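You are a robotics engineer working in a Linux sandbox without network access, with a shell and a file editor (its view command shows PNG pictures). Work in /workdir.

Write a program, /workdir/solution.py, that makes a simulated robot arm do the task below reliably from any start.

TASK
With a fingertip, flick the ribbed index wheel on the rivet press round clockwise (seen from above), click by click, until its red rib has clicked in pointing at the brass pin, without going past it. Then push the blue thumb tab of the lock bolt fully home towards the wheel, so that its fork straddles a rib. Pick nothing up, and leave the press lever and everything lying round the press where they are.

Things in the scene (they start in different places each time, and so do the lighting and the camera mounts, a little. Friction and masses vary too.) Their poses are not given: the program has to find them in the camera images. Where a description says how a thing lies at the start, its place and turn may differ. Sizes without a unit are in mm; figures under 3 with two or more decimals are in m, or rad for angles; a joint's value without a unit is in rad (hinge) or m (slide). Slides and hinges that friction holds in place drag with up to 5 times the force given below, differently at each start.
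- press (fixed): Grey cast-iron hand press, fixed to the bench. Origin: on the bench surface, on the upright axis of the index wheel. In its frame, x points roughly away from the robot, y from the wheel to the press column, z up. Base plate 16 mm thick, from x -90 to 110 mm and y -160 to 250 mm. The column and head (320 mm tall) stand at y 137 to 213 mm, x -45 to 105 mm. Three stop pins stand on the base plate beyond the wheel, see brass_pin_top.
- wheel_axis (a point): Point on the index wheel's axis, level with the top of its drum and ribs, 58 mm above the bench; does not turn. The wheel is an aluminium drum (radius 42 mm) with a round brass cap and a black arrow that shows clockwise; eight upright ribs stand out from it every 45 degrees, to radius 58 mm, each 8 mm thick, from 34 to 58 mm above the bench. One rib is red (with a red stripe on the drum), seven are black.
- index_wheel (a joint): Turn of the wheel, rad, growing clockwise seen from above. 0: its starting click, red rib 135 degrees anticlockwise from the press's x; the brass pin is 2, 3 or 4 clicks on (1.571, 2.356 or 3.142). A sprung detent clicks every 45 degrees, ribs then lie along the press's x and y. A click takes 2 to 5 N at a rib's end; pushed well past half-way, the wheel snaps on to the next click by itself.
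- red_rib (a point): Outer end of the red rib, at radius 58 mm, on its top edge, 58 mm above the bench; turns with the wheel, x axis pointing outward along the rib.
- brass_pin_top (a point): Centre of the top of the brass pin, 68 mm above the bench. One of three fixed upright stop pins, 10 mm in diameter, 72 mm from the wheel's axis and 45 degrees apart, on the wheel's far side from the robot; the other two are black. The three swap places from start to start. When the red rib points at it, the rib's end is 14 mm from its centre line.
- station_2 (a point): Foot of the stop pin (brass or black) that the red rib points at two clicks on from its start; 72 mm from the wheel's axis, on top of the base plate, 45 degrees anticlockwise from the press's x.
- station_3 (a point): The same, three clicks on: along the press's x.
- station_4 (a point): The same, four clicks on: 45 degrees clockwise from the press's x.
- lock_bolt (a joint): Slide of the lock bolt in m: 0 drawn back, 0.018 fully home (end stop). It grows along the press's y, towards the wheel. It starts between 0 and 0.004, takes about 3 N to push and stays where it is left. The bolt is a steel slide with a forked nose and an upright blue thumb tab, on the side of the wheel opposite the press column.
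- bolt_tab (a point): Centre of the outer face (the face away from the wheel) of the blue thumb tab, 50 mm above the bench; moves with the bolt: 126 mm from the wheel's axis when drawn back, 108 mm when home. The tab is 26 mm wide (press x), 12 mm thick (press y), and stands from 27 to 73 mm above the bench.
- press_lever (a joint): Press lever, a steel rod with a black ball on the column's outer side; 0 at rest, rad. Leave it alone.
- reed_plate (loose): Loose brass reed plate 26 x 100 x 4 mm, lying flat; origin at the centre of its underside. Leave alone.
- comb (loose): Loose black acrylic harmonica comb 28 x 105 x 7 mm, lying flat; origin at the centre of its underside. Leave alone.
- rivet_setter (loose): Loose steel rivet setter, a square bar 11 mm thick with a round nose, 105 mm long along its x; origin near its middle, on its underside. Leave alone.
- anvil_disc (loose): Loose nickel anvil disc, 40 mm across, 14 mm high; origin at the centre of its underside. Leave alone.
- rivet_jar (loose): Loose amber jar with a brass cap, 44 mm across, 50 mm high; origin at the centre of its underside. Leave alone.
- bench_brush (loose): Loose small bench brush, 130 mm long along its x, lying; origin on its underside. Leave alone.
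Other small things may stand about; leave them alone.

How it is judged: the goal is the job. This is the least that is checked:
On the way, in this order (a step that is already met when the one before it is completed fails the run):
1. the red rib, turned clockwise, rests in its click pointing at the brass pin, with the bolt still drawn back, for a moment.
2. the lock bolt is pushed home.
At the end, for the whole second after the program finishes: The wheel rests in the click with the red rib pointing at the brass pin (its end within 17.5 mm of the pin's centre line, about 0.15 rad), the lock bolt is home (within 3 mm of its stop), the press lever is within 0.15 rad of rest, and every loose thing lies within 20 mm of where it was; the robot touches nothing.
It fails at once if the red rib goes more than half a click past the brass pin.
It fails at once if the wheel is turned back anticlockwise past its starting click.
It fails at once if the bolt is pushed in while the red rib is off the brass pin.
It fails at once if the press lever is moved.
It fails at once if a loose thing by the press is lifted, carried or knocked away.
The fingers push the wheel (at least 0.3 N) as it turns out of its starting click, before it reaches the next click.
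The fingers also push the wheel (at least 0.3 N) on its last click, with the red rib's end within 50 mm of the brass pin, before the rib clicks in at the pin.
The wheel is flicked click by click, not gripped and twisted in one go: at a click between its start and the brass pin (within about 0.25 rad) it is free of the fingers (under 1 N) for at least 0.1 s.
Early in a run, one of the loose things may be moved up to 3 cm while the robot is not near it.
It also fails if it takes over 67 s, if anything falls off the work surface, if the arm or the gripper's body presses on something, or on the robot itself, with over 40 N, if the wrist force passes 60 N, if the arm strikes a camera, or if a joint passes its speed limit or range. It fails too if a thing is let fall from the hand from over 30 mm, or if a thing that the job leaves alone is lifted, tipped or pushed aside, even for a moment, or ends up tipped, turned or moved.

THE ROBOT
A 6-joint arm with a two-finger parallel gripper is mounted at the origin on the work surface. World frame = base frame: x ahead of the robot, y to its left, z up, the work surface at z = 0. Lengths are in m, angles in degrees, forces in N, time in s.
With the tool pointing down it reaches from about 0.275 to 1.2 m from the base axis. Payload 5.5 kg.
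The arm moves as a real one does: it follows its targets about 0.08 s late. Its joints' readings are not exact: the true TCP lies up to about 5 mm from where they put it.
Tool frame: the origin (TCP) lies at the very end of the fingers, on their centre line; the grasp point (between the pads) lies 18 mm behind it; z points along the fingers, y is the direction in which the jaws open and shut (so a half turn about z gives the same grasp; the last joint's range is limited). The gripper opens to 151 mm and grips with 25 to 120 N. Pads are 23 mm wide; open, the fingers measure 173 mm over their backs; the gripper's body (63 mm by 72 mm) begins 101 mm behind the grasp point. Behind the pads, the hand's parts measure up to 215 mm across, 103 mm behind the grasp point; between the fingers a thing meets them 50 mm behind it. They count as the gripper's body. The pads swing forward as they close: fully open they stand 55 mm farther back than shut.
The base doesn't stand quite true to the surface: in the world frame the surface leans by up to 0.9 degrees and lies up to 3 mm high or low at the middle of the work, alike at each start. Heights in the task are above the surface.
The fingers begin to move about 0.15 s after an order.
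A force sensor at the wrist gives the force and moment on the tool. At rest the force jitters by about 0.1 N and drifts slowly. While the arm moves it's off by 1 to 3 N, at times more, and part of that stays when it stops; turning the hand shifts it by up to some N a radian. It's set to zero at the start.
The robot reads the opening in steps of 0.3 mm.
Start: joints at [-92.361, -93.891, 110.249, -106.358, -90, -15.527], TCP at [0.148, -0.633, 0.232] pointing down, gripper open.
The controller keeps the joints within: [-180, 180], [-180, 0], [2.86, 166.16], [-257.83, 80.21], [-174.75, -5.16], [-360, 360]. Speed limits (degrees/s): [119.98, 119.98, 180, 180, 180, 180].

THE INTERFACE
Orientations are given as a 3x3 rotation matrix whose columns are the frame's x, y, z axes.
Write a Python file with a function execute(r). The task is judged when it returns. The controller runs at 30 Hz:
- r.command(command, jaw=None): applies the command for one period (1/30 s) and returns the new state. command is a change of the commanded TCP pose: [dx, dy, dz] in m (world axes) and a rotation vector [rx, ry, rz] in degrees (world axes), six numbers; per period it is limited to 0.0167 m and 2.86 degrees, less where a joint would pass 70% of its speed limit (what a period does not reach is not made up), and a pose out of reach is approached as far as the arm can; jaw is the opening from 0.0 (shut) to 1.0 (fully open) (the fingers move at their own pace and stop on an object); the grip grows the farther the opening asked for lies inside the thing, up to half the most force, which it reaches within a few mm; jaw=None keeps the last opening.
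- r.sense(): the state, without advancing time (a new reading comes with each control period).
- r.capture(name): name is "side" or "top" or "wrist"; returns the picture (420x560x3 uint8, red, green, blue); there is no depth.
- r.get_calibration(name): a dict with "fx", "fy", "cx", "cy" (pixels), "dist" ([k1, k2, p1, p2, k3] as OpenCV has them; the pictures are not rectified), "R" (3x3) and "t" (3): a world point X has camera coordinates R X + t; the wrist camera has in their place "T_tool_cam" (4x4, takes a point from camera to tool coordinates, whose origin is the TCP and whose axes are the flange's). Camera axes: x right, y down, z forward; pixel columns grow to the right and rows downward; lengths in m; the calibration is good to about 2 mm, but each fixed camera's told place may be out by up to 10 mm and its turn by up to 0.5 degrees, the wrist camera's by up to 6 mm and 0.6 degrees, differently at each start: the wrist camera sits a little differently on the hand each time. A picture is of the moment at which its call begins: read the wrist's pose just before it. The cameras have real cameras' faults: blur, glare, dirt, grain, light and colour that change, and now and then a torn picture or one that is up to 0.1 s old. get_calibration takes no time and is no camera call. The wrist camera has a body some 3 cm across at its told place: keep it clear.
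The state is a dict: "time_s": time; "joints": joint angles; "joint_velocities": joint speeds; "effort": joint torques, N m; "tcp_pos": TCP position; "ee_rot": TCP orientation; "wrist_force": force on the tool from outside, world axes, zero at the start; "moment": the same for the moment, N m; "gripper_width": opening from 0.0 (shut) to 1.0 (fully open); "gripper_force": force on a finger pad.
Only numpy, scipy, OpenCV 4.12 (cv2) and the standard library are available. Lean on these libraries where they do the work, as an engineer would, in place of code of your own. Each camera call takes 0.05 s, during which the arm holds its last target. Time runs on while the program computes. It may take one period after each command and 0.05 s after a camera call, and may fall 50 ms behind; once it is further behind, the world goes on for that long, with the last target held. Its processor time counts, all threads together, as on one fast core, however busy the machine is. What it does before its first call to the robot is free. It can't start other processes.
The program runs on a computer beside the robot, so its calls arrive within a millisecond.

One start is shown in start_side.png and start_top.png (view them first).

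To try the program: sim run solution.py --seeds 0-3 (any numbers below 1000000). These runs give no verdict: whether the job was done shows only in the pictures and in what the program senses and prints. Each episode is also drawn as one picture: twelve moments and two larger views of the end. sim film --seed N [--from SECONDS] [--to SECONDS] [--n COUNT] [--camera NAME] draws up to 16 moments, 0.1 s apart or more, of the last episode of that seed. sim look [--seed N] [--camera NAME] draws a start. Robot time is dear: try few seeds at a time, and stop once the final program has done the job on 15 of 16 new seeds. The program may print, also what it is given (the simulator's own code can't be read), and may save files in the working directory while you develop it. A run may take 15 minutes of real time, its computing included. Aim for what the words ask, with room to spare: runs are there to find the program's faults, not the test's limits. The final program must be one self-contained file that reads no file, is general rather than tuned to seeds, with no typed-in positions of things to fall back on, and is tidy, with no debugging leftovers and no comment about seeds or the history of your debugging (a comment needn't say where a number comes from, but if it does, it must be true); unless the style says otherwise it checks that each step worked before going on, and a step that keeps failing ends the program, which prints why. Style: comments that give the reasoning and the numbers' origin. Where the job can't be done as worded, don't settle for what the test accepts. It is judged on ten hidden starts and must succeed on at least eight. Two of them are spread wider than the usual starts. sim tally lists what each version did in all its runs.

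View /workdir/start_side.png

View /workdir/start_top.png

```bash
cd /workdir; ls -la; sim --help; nproc; python3 -c "import cv2,scipy,sys;print(cv2.__version__,scipy.__version__,sys.version)"
```

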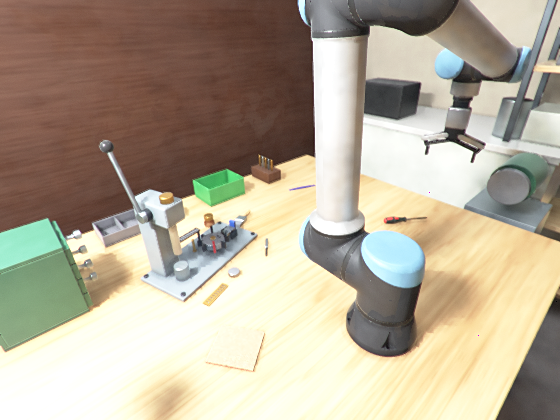

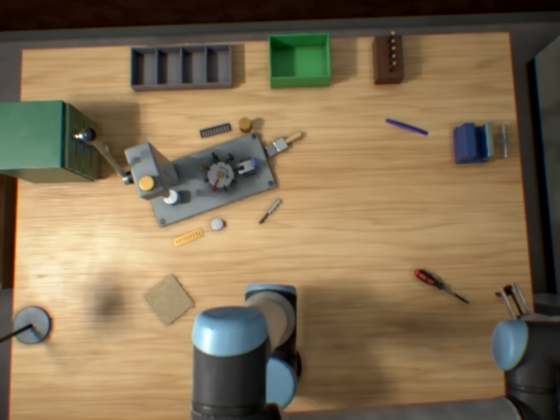

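```text
total 556
drwxr-xr-x  3 agent agent   4096 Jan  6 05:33 .
drwxr-xr-x 23 root  root    4096 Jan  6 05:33 ..
drwxr-xr-x  2 agent agent   4096 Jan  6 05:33 pics
-rw-r--r--  1 agent agent 315153 Jan  1  1970 start_side.png
-rw-r--r--  1 agent agent 239623 Jan  1  1970 start_top.png
usage: sim [-h] {run,look,film,tally} ...

positional arguments:
  {run,look,film,tally}

options:
  -h, --help            show this help message and exit
4
4.12.0 1.16.1 3.13.15 (main, Aug  5 2026, 12:25:43) [GCC 15.3.0]
```

```bash
cd /workdir; for c in run look film tally; do sim $c --help; done; ls pics
```

```bash
cd /workdir; for s in 1 2 3 4 5 6; do sim look --seed $s --camera top; done; sim look --seed 1 --camera wrist; ls pics
```

```text
usage: sim run [-h] [--seeds SEEDS] [--film] program

positional arguments:
  program

options:
  -h, --help     show this help message and exit
  --seeds SEEDS
  --film
usage: sim look [-h] [--seed SEED] [--camera CAMERA]

options:
  -h, --help       show this help message and exit
  --seed SEED
  --camera CAMERA
usage: sim film [-h] [--seed SEED] [--from START] [--to STOP] [--n N]
                [--camera CAMERA]

options:
  -h, --help       show this help message and exit
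  --seed SEED
  --from START
  --to STOP
  --n N
  --camera CAMERA
usage: sim tally [-h] [program]

positional arguments:
  program

options:
  -h, --help  show this help message and exit
```

```text
picture: /workdir/pics/look_1.png
picture: /workdir/pics/look_2.png
picture: /workdir/pics/look_3.png
picture: /workdir/pics/look_4.png
picture: /workdir/pics/look_5.png
picture: /workdir/pics/look_6.png
picture: /workdir/pics/look_7.png
look_1.png
look_2.png
look_3.png
look_4.png
look_5.png
look_6.png
look_7.png
```

```bash
cd /workdir; python3 -c "
import cv2,numpy as np
I=[cv2.imread(f'pics/look_{i}.png') for i in range(1,7)]
print(I[0].shape)
cv2.imwrite('m.png',np.vstack([np.hstack(I[:3]),np.hstack(I[3:])]))"
```

View /workdir/m.png

View /workdir/pics/look_7.png

```text
(420, 560, 3)
```

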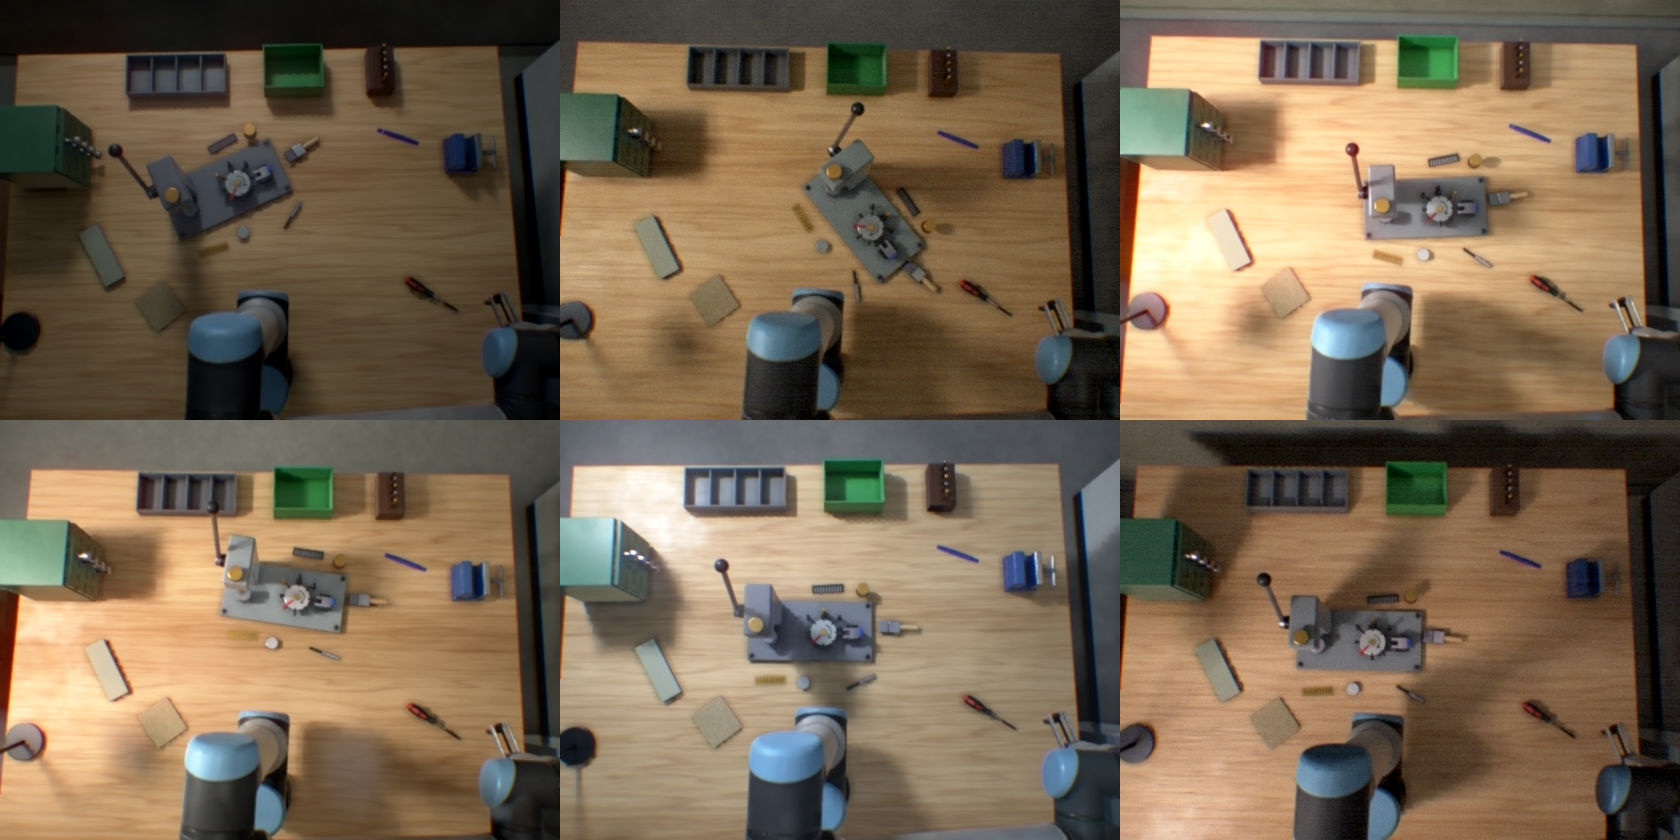

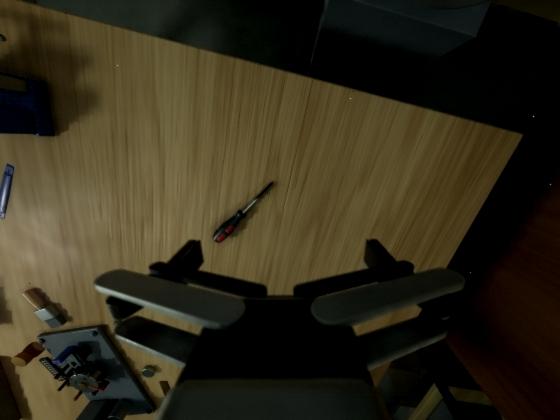

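```bash
cd /workdir; mkdir -p data; cat > probe0.py <<'E'
import numpy as np, pickle, time, os
def execute(r):
    np.set_printoptions(precision=4,suppress=True)
    d={n:(r.get_calibration(n),r.capture(n)) for n in ('top','side','wrist')}
    for n in d: print(n,d[n][0])
    print(r.sense())
    for i in range(45): s=r.command([0]*6,0.0)
    print(s)
    d['closed']=r.capture('wrist')
    pickle.dump(d,open('data/p0.pk','wb'))
E
sim run probe0.py --seeds 1; python3 -c "
import pickle,cv2
d=pickle.load(open('data/p0.pk','rb'));cv2.imwrite('m.png',cv2.resize(d['closed'][...,::-1],None,fx=2,fy=2))"
```

View /workdir/m.png

```text
seed 1: ran (3.0 s)
  peaks (forces smoothed over 0.04 s; joint_speed as a share of its limit): {'wrist_N': 0.21, 'joint_speed': 0.0}
  printed:
    top {'fx': 468.46625, 'fy': 468.46625, 'cx': 279.5, 'cy': 209.5, 'dist': array([0., 0., 0., 0., 0.]), 'R': array([[-0.0199, -0.9998, -0.0008],
           [-0.991 ,  0.0198, -0.1327],
           [ 0.1327, -0.0019, -0.9912]]), 't': array([-0.0385,  0.516 ,  1.5059])}
    side {'fx': 320.88875, 'fy': 320.94125, 'cx': 280.62, 'cy': 202.71, 'dist': array([-0.0328,  0.0366, -0.0002,  0.    , -0.0126]), 'R': array([[-0.6603, -0.7509, -0.0099],
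           [-0.3545,  0.3233, -0.8774],
           [ 0.6621, -0.5758, -0.4797]]), 't': array([0.2888, 0.3391, 0.8673])}
    wrist {'fx': 204.64448105436574, 'fy': 204.26392092257, 'cx': 288.86177924217463, 'cy': 214.47495881383855, 'dist': array([0., 0., 0., 0., 0.]), 'T_tool_cam': array([[ 0.0007, -0.937 , -0.3494,  0.0956],
           [ 1.    ,  0.0006,  0.0004,  0.002 ],
           [-0.0002, -0.3494,  0.937 , -0.2239],
           [ 0.    ,  0.    ,  0.    ,  1.    ]])}
    {'time_s': 0.15, 'joints': array([ -92.3609,  -93.8907,  110.2485, -106.3582,  -90.0002,  -15.5271]), 'joint_velocities': array([-0.0215,  0.0077,  0.0355, -0.0919,  0.0061,  0.0029]), 'effort': array([  0.4581, -41.0462, -47.1608,  -4.521 ,   0.0325,  -0.0031]), 'tcp_pos': array([ 0.1481, -0.6329,  0.232 ]), 'ee_rot': array([[ 0.2278, -0.9737, -0.    ],
           [-0.9737, -0.2278, -0.    ],
           [ 0.    ,  0.    , -1.    ]]), 'wrist_force': array([0.0739, 0.0186, 0.0394]), 'moment': array([ 0.0003, -0.0033,  0.0062]), 'gripper_force': 0.0, 'gripper_width': 0.9995888594164458}
    {'time_s': 1.65, 'joints': array([ -92.3608,  -93.8905,  110.2486, -106.3581,  -90.0001,  -15.5271]), 'joint_velocities': array([ 0.0024,  0.0065, -0.0602,  0.0547,  0.035 ,  0.0639]), 'effort': array([  0.4536, -41.0472, -47.1641,  -4.5232,   0.0298,   0.001 ]), 'tcp_pos': array([ 0.1481, -0.6329,  0.232 ]), 'ee_rot': array([[ 0.2278, -0.9737, -0.    ],
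           [-0.9737, -0.2278, -0.    ],
           [-0.    ,  0.    , -1.    ]]), 'wrist_force': array([0.0051, 0.1185, 0.0908]), 'moment': array([ 0.0035,  0.0014, -0.0005]), 'gripper_force': 0.0, 'gripper_width': 0.0}
seed 1 drawn, picture: /workdir/pics/film_1_1.png
1 run
```

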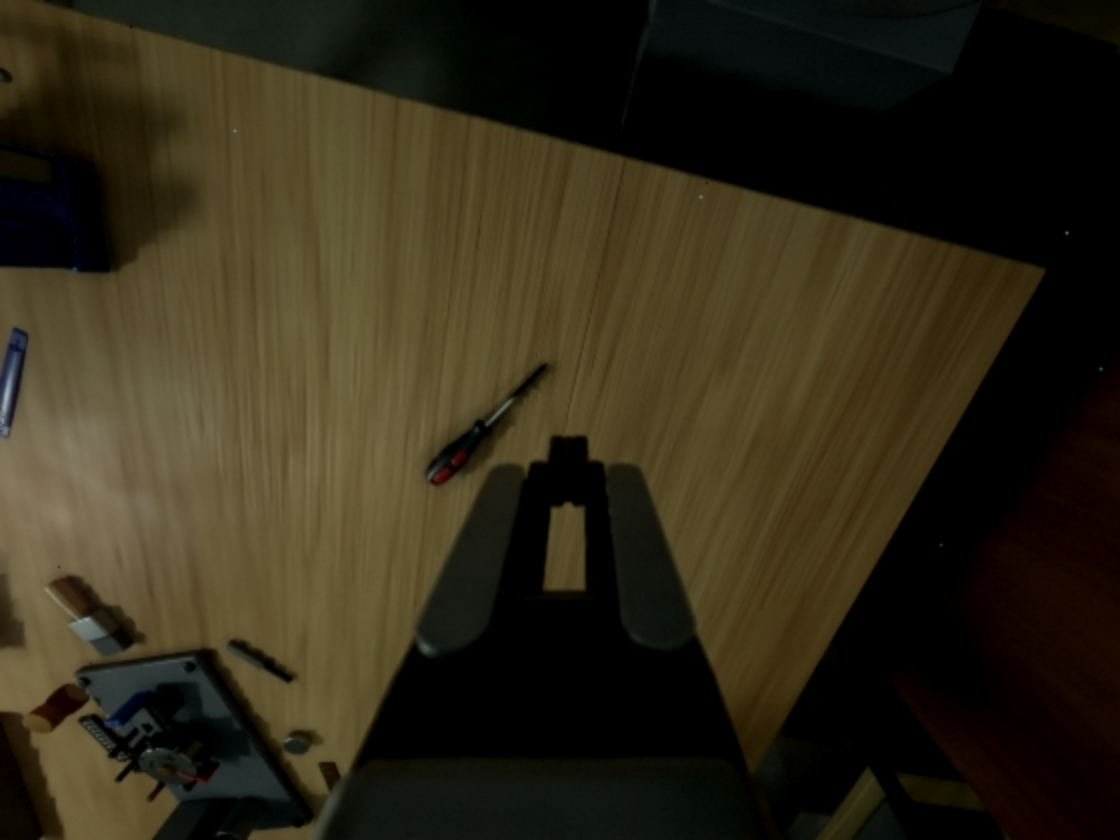

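```bash
cd /workdir; cat > probe1.py <<'E'
import numpy as np, pickle
from scipy.spatial.transform import Rotation as Rot
def execute(r):
    np.set_printoptions(precision=4,suppress=True)
    c=r.get_calibration('top')
    def bp(u,v,z):
        o=-c['R'].T@c['t']; d=c['R'].T@np.array([(u-c['cx'])/c['fx'],(v-c['cy'])/c['fy'],1]); return o+d*(z-o[2])/d[2]
    w=bp(237,182,.058); t=bp(263,173,.07); e=w-t; yaw=np.arctan2(e[1],e[0])-np.pi/2
    print(w,t,np.degrees(yaw))
    s=r.sense(); P=[s['tcp_pos'].copy(),s['ee_rot'].copy()]
    def go(p,a,T):
        R=Rot.from_euler('z',a).as_matrix()@np.diag([1,-1,-1.])
        n=int(T*30); dp=p-P[0]; dr=Rot.from_matrix(R@P[1].T).as_rotvec(degrees=True)
        u=np.linspace(0,1,n+1); u=np.diff(u*u*(3-2*u))
        for k in u: r.command(list(dp*k)+list(dr*k),0.0)
        P[0]=p;P[1]=R
        for k in range(10): s=r.command([0]*6)
        print(s['time_s'],s['tcp_pos']-p,s['wrist_force'],s['joints'])
    Rz=Rot.from_euler('z',yaw).as_matrix(); o=np.array([w[0],w[1],0])
    out=[]
    go(np.array([.45,-.3,.25]),-.5,2)
    for p,a in [((-.07,-.03,.2),0),((-.07,0,.11),0),((-.1,-.05,.10),0),((0,-.1,.11),-1.57)]:
        go(o+Rz@np.array(p),yaw+a,2.5)
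        out.append((r.sense(),[r.capture('wrist') for i in range(2)],r.capture('side')))
    pickle.dump((r.get_calibration('wrist'),w,yaw,out),open('data/p1.pk','wb'))
E
sim run probe1.py --seeds 1; python3 -c "
import pickle,cv2,numpy as np
d=pickle.load(open('data/p1.pk','rb'))[3]
I=[cv2.resize(((o[1][0][30:330,120:460,::-1]/255)**.6*255).astype('u1'),None,fx=2.6,fy=2.6,interpolation=cv2.INTER_CUBIC) for o in d]
cv2.imwrite('m.png',np.vstack([np.hstack(I[:2]),np.hstack(I[2:])]))"
```

View /workdir/m.png

```text
seed 1: ran (15.57 s)
  peaks (forces smoothed over 0.04 s; joint_speed as a share of its limit): {'wrist_N': 1.15, 'joint_speed': 0.3}
  printed:
    [0.6052 0.0881 0.058 ] [0.6309 0.0024 0.07  ] 16.67428395968854
    2.3333 [0. 0. 0.] [ 0.2777  0.5516 -0.0341] [ -52.4561 -105.6996  117.9717 -102.2721  -90.0001  -23.8095]
    5.1667 [0. 0. 0.] [0.1594 1.1404 0.0686] [ -14.4006 -103.4853  121.5791 -108.0938  -90.0001  -31.0756]
    8.15 [-0.  0. -0.] [0.303  1.2014 0.3261] [ -11.5098 -100.0264  128.803  -118.7766  -90.      -28.1841]
    11.1333 [-0.  0.  0.] [0.4252 1.3308 0.2949] [ -18.1427 -101.5207  131.103  -119.5824  -90.0001  -34.817 ]
    14.1167 [-0.  0. -0.] [ 0.1667  0.2549 -0.2724] [ -16.6286  -90.5275  120.3785 -119.8507  -90.0001   56.6513]
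seed 1 drawn, picture: /workdir/pics/film_2_1.png
1 run
```

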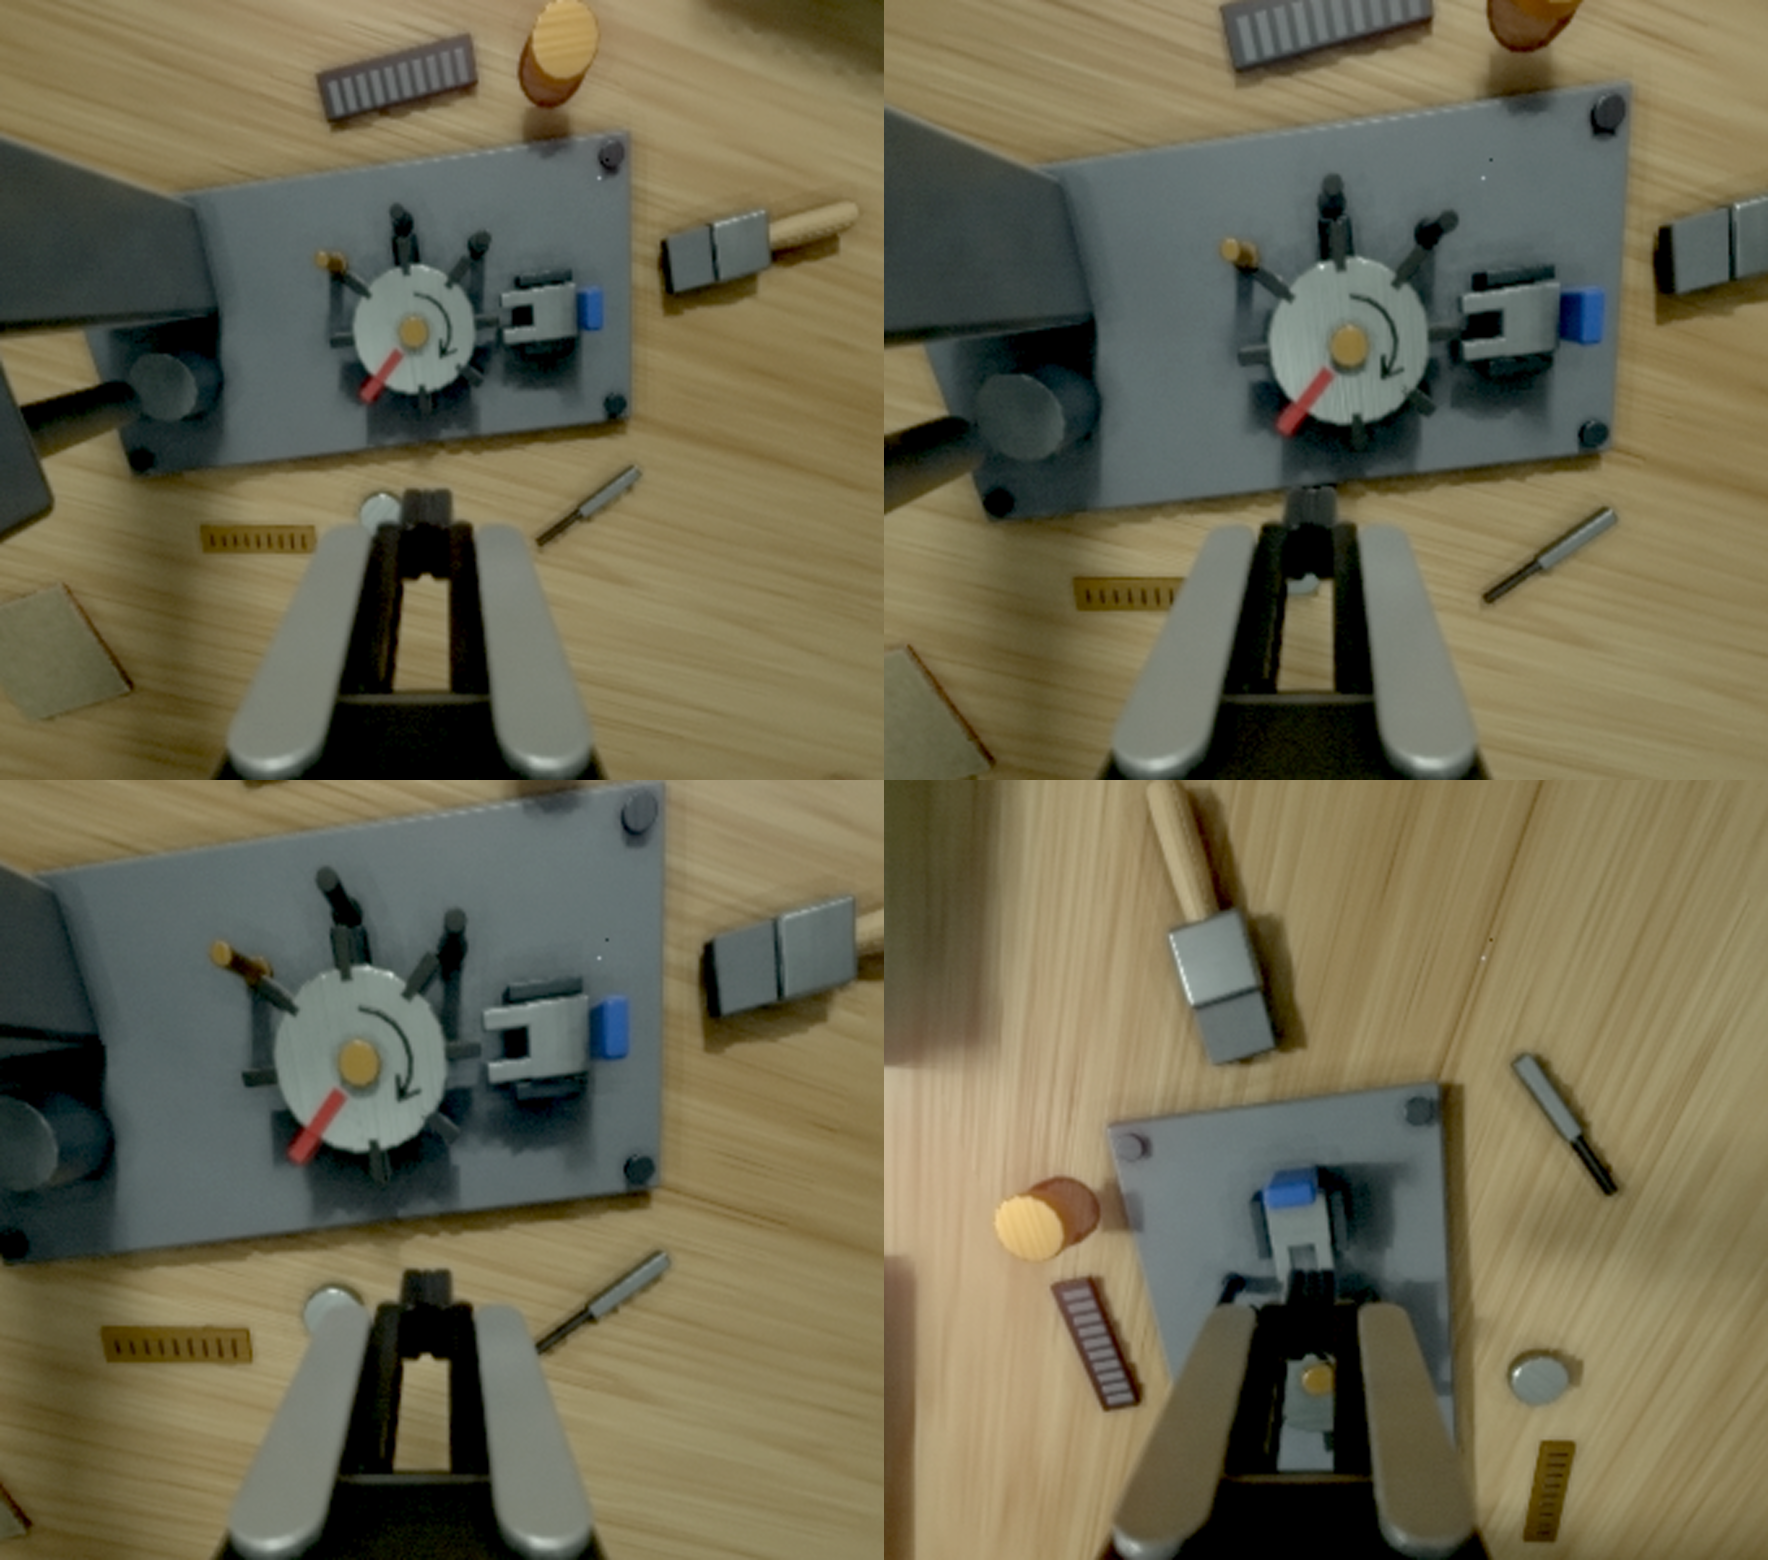

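```bash
cd /workdir; for s in $(seq 7 40); do f=$(sim look --seed $s --camera top | awk '{print $2}'); cp $f data/top_$s.png; done; for s in 1 2 3 4 5 6; do cp pics/look_$s.png data/top_$s.png; done; sim tally
cat > vis.py <<'E'
import cv2
import numpy as np
from scipy.optimize import least_squares
from scipy.spatial.transform import Rotation

MM = 1e-3
PLATE_Z, WHEEL_Z, PIN_Z, TAB_TOP_Z = 16 * MM, 58 * MM, 68 * MM, 73 * MM
PLATE_X, PLATE_Y = (-90 * MM, 110 * MM), (-160 * MM, 250 * MM)
DRUM_R, RIB_R, PIN_R = 42 * MM, 58 * MM, 72 * MM
TAB_BACK_Y, TAB_HOME_Y, TAB_THICK = -126 * MM, -108 * MM, 12 * MM
RED_START = 135.0
CLICK = 45.0

def pose(rotvec=(0, 0, 0), shift=(0, 0, 0)):
    T = np.eye(4)
    T[:3, :3] = Rotation.from_rotvec(rotvec).as_matrix()
    T[:3, 3] = shift
    return T

def apply(T, points):
    return np.asarray(points) @ T[:3, :3].T + T[:3, 3]

def polar(radius, degrees, z):
    a = np.radians(degrees)
    return np.stack(np.broadcast_arrays(radius * np.cos(a), radius * np.sin(a), z), -1)

class View:
    def __init__(self, image, calib, tool=None):
        self.rgb = image.astype(np.float32)
        self.calib, self.tool = calib, tool
    def project(self, points, mount=np.eye(4)):
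        c = self.calib
        if self.tool is None:
            X = points @ c["R"].T + c["t"]
        else:
            X = apply(np.linalg.inv(self.tool @ c["T_tool_cam"] @ mount), points)
        x, y = X[..., 0] / X[..., 2], X[..., 1] / X[..., 2]
        k1, k2, p1, p2, k3 = c["dist"]
        rr = x * x + y * y
        g = 1 + rr * (k1 + rr * (k2 + rr * k3))
        return np.stack([c["fx"] * (x * g + 2 * p1 * x * y + p2 * (rr + 2 * x * x)) + c["cx"],
                         c["fy"] * (y * g + 2 * p2 * x * y + p1 * (rr + 2 * y * y)) + c["cy"]], -1)
    def sample(self, points, mount=np.eye(4)):
        uv = self.project(points, mount).astype(np.float32)
        return cv2.remap(self.rgb, uv, None, cv2.INTER_LINEAR, borderMode=cv2.BORDER_REPLICATE)

def brightness(c): return np.log(c.mean(-1) + 8)
def warmth(c): return (c[..., 0] - c[..., 2]) / (c[..., 0] + c[..., 2] + 16)
def redness(c): return (c[..., 0] - c[..., 1]) / (c[..., 0] + c[..., 1] + 16)

def search(view, centre, half, yaws, step, dbg=False):
    reach = int(0.2 / step)
    n = np.round(np.asarray(half) / step).astype(int) + reach
    gx, gy = np.meshgrid(centre[0] + step * np.arange(-n[0], n[0] + 1), centre[1] + step * np.arange(-n[1], n[1] + 1))
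    def plan(z): return view.sample(np.dstack([gx, gy, np.full_like(gx, z)]))
    plate, wheel, tab = plan(PLATE_Z), plan(WHEEL_Z), plan(TAB_TOP_Z)
    def contrast(picture, inside, outside, full):
        rows, cols = np.nonzero(inside | outside)
        r0,r1,c0,c1 = rows.min(), rows.max()+1, cols.min(), cols.max()+1
        kernel = (inside / inside.sum() - outside / outside.sum()).astype(np.float32)[r0:r1,c0:c1]
        out = cv2.matchTemplate(picture, kernel, cv2.TM_CCORR)
        return np.tanh(out[r0:r0 + 2 * (n[1]-reach) + 1, c0:c0 + 2 * (n[0]-reach) + 1] / full)
    kx, ky = np.meshgrid(*[step * np.arange(-reach, reach + 1)] * 2)
    radius = np.hypot(kx, ky)
    drum = contrast(brightness(wheel), (radius > 14*MM) & (radius < 39 * MM), (radius > 45 * MM) & (radius < 60 * MM), 0.6)
    grey, red, blue = -warmth(plate), redness(wheel), -warmth(tab)
    best = (-np.inf,)
    allsc=[]
    for yaw in yaws:
        def frame(deg):
            a = np.radians(yaw + deg)
            return kx * np.cos(a) + ky * np.sin(a), ky * np.cos(a) - kx * np.sin(a)
        x, y = frame(0)
        beyond = np.maximum.reduce([PLATE_X[0] - x, x - PLATE_X[1], PLATE_Y[0] - y])
        near = y < 0.12
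        t1 = contrast(grey, near & (beyond < 0) & (beyond > -30 * MM), near & (beyond > 0) & (beyond < 30 * MM), 0.25)
        off = np.maximum(abs(x) - 13 * MM, abs(y + 118 * MM) - 7 * MM)
        t2 = contrast(blue, off < 0, (off > 4 * MM) & (off < 16 * MM), 0.25)
        x, y = frame(RED_START)
        along = (x > 16 * MM) & (x < 56 * MM)
        t3 = contrast(red, along & (abs(y) < 4 * MM), along & (abs(y) > 8 * MM) & (abs(y) < 18 * MM), 0.15)
        score = drum + 2 * t1 + t2 + t3
        allsc.append(score)
        i, j = np.unravel_index(score.argmax(), score.shape)
        if score[i, j] > best[0]:
            best = (score[i, j], gx[i + reach, j + reach], gy[i + reach, j + reach], yaw, [float(t[i,j]) for t in (drum,t1,t2,t3)],i,j)
    m=np.max(allsc,0); i,j=best[-2:]; k=int(.05/step); m[max(i-k,0):i+k,max(j-k,0):j+k]=0
    return best[:-2]+(m.max(),)
E
cat > t_top.py <<'E'
from vis import *
import pickle,time
cv2.setNumThreads(1)
c=pickle.load(open('data/p0.pk','rb'))['top'][0]
T=[]
for s in range(1,41):
    im=cv2.imread(f'data/top_{s}.png'); v=View(im[...,::-1],c); t=time.time()
    b=search(v,(.62,0),(.33,.5),np.arange(-88,89,4),4*MM)
    print(s,np.round(b[:4],3),np.round(b[4],2),'2nd %.2f'%b[5],round(time.time()-t,2))
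    P=pose((0,0,np.radians(b[3])),(b[1],b[2],0))
    q=v.project(apply(P,[[-.09,-.16,.016],[.11,-.16,.016],[.11,.25,.016],[-.09,.25,.016]]))
    cv2.polylines(im,[np.int32(q)],True,(0,255,0)); u=np.int32(v.project(apply(P,[0,0,.058])))
    T.append(im[u[1]-100:u[1]+100,u[0]-110:u[0]+110])
cv2.imwrite('m.png',np.vstack([np.hstack(T[i:i+8]) for i in range(0,40,8)]))
E
python3 t_top.py
```

View /workdir/m.png

```text
version 1, probe0.py: 1 runs, on seeds 1; peak wrist force 0 N, highest fall 0 mm, largest shift of a thing to be left alone 0 mm
version 2, probe1.py: 1 runs, on seeds 1; peak wrist force 1 N, highest fall 0 mm, largest shift of a thing to be left alone 0 mm
The program as it stands hasn't run.
1 [ 3.828  0.6    0.088 24.   ] [0.86 0.76 0.67 0.77] 2nd 2.01 0.14
2 [  3.681   0.452  -0.144 -52.   ] [0.73 0.75 0.67 0.78] 2nd 1.66 0.11
3 [ 3.385  0.512 -0.176  0.   ] [0.81 0.65 0.51 0.76] 2nd 1.51 0.11
4 [ 3.678  0.616 -0.104 -8.   ] [0.76 0.77 0.63 0.75] 2nd 1.54 0.11
5 [ 3.539  0.504  0.004 -4.   ] [0.86 0.66 0.59 0.75] 2nd 1.45 0.11
6 [ 3.737  0.476  0.04  -4.   ] [0.85 0.72 0.68 0.77] 2nd 1.83 0.11
7 [ 3.775  0.508  0.04  -8.   ] [0.81 0.74 0.71 0.77] 2nd 1.44 0.11
8 [4.311 0.492 0.172 0.   ] [0.96 0.81 0.79 0.95] 2nd 2.16 0.11
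9 [ 3.177  0.488 -0.028 16.   ] [0.78 0.61 0.52 0.66] 2nd 1.49 0.11
10 [3.554 0.66  0.044 8.   ] [0.8  0.68 0.66 0.74] 2nd 1.46 0.11
11 [ 2.533  0.548  0.004 -4.   ] [0.56 0.51 0.42 0.54] 2nd 1.00 0.11
12 [3.343 0.588 0.22  8.   ] [0.81 0.67 0.57 0.63] 2nd 1.68 0.11
13 [ 3.519  0.58   0.236 20.   ] [0.93 0.7  0.54 0.65] 2nd 1.65 0.11
14 [ 3.599  0.636  0.092 40.   ] [0.83 0.67 0.66 0.76] 2nd 1.56 0.11
15 [3.482 0.548 0.212 4.   ] [0.88 0.68 0.63 0.62] 2nd 1.50 0.11
16 [ 3.545  0.5   -0.124  4.   ] [0.87 0.69 0.63 0.65] 2nd 1.79 0.11
17 [ 3.681  0.536 -0.084 -4.   ] [0.8  0.71 0.66 0.8 ] 2nd 1.41 0.11
18 [ 3.249e+00  5.240e-01  2.800e-02 -3.600e+01] [0.67 0.59 0.71 0.69] 2nd 1.25 0.12
19 [  3.538   0.444   0.216 -12.   ] [0.87 0.71 0.66 0.59] 2nd 1.82 0.12
20 [  3.632   0.528  -0.036 -28.   ] [0.86 0.72 0.65 0.69] 2nd 1.56 0.12
21 [  3.578   0.5     0.096 -36.   ] [0.79 0.7  0.65 0.73] 2nd 1.57 0.11
22 [3.903e+00 6.360e-01 4.000e-03 1.600e+01] [0.85 0.74 0.76 0.82] 2nd 1.53 0.11
23 [  3.688   0.548  -0.04  -32.   ] [0.91 0.69 0.7  0.69] 2nd 1.50 0.11
24 [  4.174   0.6    -0.084 -12.   ] [0.96 0.81 0.78 0.82] 2nd 2.16 0.11
25 [  3.437   0.464  -0.136 -24.   ] [0.77 0.69 0.55 0.74] 2nd 1.33 0.11
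26 [ 3.676  0.536 -0.06  28.   ] [0.85 0.73 0.6  0.76] 2nd 1.66 0.12
27 [  3.7     0.488  -0.164 -16.   ] [0.75 0.73 0.7  0.8 ] 2nd 1.42 0.11
28 [4.113 0.448 0.168 8.   ] [0.93 0.81 0.76 0.8 ] 2nd 2.11 0.11
29 [ 3.743e+00  5.080e-01 -2.000e-02 -2.400e+01] [0.91 0.68 0.73 0.74] 2nd 1.56 0.11
30 [ 3.894  0.6   -0.032 -4.   ] [0.89 0.75 0.65 0.85] 2nd 2.24 0.11
31 [  3.604   0.496  -0.136 -20.   ] [0.76 0.69 0.7  0.76] 2nd 1.40 0.11
32 [3.899 0.488 0.16  8.   ] [0.91 0.8  0.76 0.64] 2nd 1.89 0.11
33 [  3.649   0.464  -0.084 -36.   ] [0.84 0.75 0.66 0.65] 2nd 1.64 0.1
34 [3.814 0.6   0.092 4.   ] [0.89 0.73 0.7  0.76] 2nd 1.53 0.1
35 [ 3.625  0.528  0.08  12.   ] [0.82 0.71 0.68 0.69] 2nd 1.54 0.11
36 [ 3.524  0.508  0.056 -8.   ] [0.78 0.71 0.63 0.69] 2nd 1.41 0.1
37 [ 3.177  0.456  0.1   -4.   ] [0.72 0.55 0.65 0.71] 2nd 1.36 0.1
38 [  3.897   0.616  -0.196 -20.   ] [0.84 0.79 0.67 0.81] 2nd 1.66 0.11
39 [ 2.892  0.444  0.156 16.   ] [0.82 0.56 0.24 0.72] 2nd 1.47 0.11
40 [ 3.595  0.456 -0.036 -8.   ] [0.87 0.7  0.6  0.73] 2nd 1.46 0.11
```

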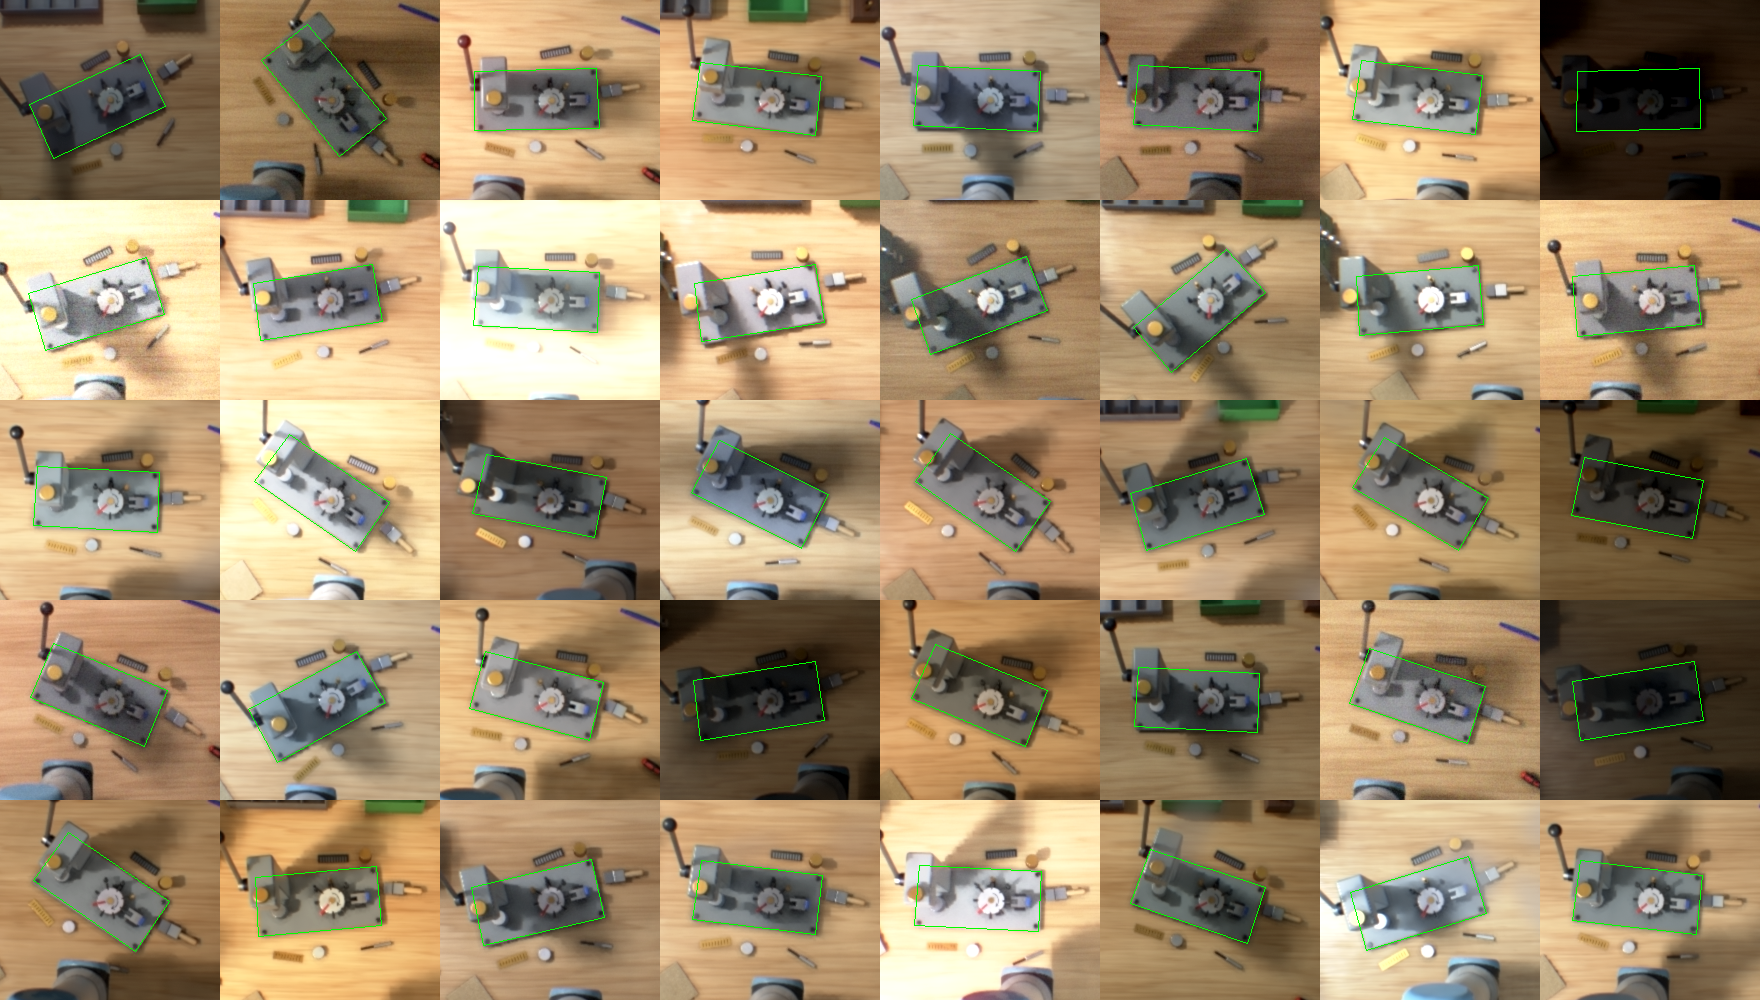

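```bash
cd /workdir; cat > arm.py <<'E'

def hand(press, position, heading):
    T = press @ pose((0, 0, np.radians(heading)), position) @ pose((np.pi, 0, 0))
    return T
class Arm:
    def __init__(self, r):
        self.r = r; self.state = r.sense(); self.target = self.tool()
    def tool(self):
        T = np.eye(4); T[:3, :3], T[:3, 3] = self.state["ee_rot"], self.state["tcp_pos"]; return T
    def step(self, T):
        turn = Rotation.from_matrix(T[:3, :3] @ self.target[:3, :3].T).as_rotvec(degrees=True)
        self.state = self.r.command([*(T[:3, 3] - self.target[:3, 3]), *turn], 0.0); self.target = T
    def hold(self, t):
        for _ in range(round(t*30)): self.step(self.target)
    def move(self, T, speed=.25, rate=45):
        A = self.target; d = T[:3,3]-A[:3,3]; w = Rotation.from_matrix(T[:3,:3]@A[:3,:3].T).as_rotvec()
        n = int(30*max(np.linalg.norm(d)/speed, np.degrees(np.linalg.norm(w))/rate, .5))
        for u in np.arange(1,n+1)/n:
            s=u*u*(3-2*u); B=pose(w*s)@A; B[:3,3]=A[:3,3]+d*s; self.step(B)
E
cat vis.py arm.py > probe2.py; cat >> probe2.py <<'E'
import pickle
def execute(r):
    a=Arm(r); out=[]
    b=search(View(r.capture('top'),r.get_calibration('top')),(.62,0),(.33,.5),np.arange(-88,89,4),4*MM)
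    P=pose((0,0,np.radians(b[3])),(b[1],b[2],0)); print(b)
    def look():
        a.hold(.3); a.state=r.sense()
        out.append(([r.capture('wrist') for i in range(3)],r.get_calibration('wrist'),a.tool()))
        return View(out[-1][0][0],*out[-1][1:])
    a.move(hand(P,polar(.085,215,.17),35))
    b=search(look(),P[:2,3],(.04,.04),b[3]+np.arange(-10,11,2),2*MM); print(b)
    P=pose((0,0,np.radians(b[3])),(b[1],b[2],0))
    for az in (245,200,155):
        a.move(hand(P,polar(.085,az,.10),az-180)); look()
    pickle.dump((P,out),open('data/sv_%d_%d.pk'%(b[1]*1000,b[2]*1000),'wb'))
E
for s in 2 8 11 14 39 9; do sim run probe2.py --seeds $s | grep -v drawn; mv data/sv_*.pk data/S$s.pk; done
python3 -c "
import pickle,cv2,numpy as np
R=[]
for s in (2,8,11,14,39,9):
  d=pickle.load(open(f'data/S{s}.pk','rb'))[1]
  R.append(np.hstack([o[0][0][20:260,130:450,::-1] for o in d]))
cv2.imwrite('m.png',cv2.resize(np.vstack(R),None,fx=1.3,fy=1.3))"
```

View /workdir/m.png

```text
seed 2: ran (8.21 s, 0.19 s of it while the program computed)
  peaks (forces smoothed over 0.04 s; joint_speed as a share of its limit): {'wrist_N': 1.45, 'joint_speed': 0.45}
  printed:
    (np.float32(3.6908927), np.float64(0.472), np.float64(-0.17200000000000001), np.int64(-52), [0.7585525512695312, 0.745938241481781, 0.6732402443885803, 0.7672232389450073], np.float32(1.657731))
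    (np.float32(4.2399263), np.float64(0.45199999999999996), np.float64(-0.17200000000000001), np.int64(-50), [0.7415522933006287, 0.8025469779968262, 0.9308091402053833, 0.962471067905426], np.float32(1.765143))
1 run
seed 8: ran (9.05 s, 0.13 s of it while the program computed)
  peaks (forces smoothed over 0.04 s; joint_speed as a share of its limit): {'wrist_N': 1.32, 'joint_speed': 0.46}
  printed:
    (np.float32(4.3369236), np.float64(0.488), np.float64(0.136), np.int64(0), [0.9525660276412964, 0.8330742120742798, 0.8122945427894592, 0.905914843082428], np.float32(2.0835743))
    (np.float32(4.571184), np.float64(0.478), np.float64(0.14), np.int64(2), [0.9452674388885498, 0.849263608455658, 0.9365581274032593, 0.9908314347267151], np.float32(0.7966535))
1 run
seed 11: ran (8.75 s, 0.2 s of it while the program computed)
  peaks (forces smoothed over 0.04 s; joint_speed as a share of its limit): {'wrist_N': 1.48, 'joint_speed': 0.44}
  printed:
    (np.float32(2.5430422), np.float64(0.544), np.float64(0.004), np.int64(-4), [0.5741732716560364, 0.509502112865448, 0.4062972366809845, 0.543567419052124], np.float32(0.99524456))
    (np.float32(4.594084), np.float64(0.552), np.float64(0.0), np.int64(-2), [0.8727268576622009, 0.8976287245750427, 0.9333754777908325, 0.992723822593689], np.float32(0.0))
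1 run
seed 14: ran (9.38 s, 0.2 s of it while the program computed)
  peaks (forces smoothed over 0.04 s; joint_speed as a share of its limit): {'wrist_N': 1.77, 'joint_speed': 0.4}
  printed:
    (np.float32(3.6542103), np.float64(0.608), np.float64(0.084), np.int64(44), [0.8301329016685486, 0.6754174828529358, 0.6522274017333984, 0.8210151195526123], np.float32(1.8332628))
    (np.float32(4.324163), np.float64(0.61), np.float64(0.07200000000000001), np.int64(42), [0.8246862292289734, 0.7781851887702942, 0.9494315981864929, 0.9936746954917908], np.float32(1.6160138))
1 run
seed 39: ran (8.89 s, 0.14 s of it while the program computed)
  peaks (forces smoothed over 0.04 s; joint_speed as a share of its limit): {'wrist_N': 1.37, 'joint_speed': 0.47}
  printed:
    (np.float32(2.8724325), np.float64(0.444), np.float64(0.128), np.int64(16), [0.8166633248329163, 0.5594261288642883, 0.2320684790611267, 0.7048482298851013], np.float32(1.4570069))
    (np.float32(4.546185), np.float64(0.444), np.float64(0.134), np.int64(18), [0.9509206414222717, 0.8209851384162903, 0.9638102054595947, 0.9894838333129883], np.float32(0.0))
1 run
seed 9: ran (8.88 s, 0.2 s of it while the program computed)
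  peaks (forces smoothed over 0.04 s; joint_speed as a share of its limit): {'wrist_N': 1.33, 'joint_speed': 0.42}
  printed:
    (np.float32(3.1877003), np.float64(0.508), np.float64(-0.04), np.int64(16), [0.7845455408096313, 0.6207075119018555, 0.5072574019432068, 0.6544822454452515], np.float32(1.2564957))
    (np.float32(4.3178506), np.float64(0.496), np.float64(-0.046), np.int64(18), [0.8534777760505676, 0.7780425548553467, 0.9301512837409973, 0.9781365990638733], np.float32(0.9936074))
1 run
```

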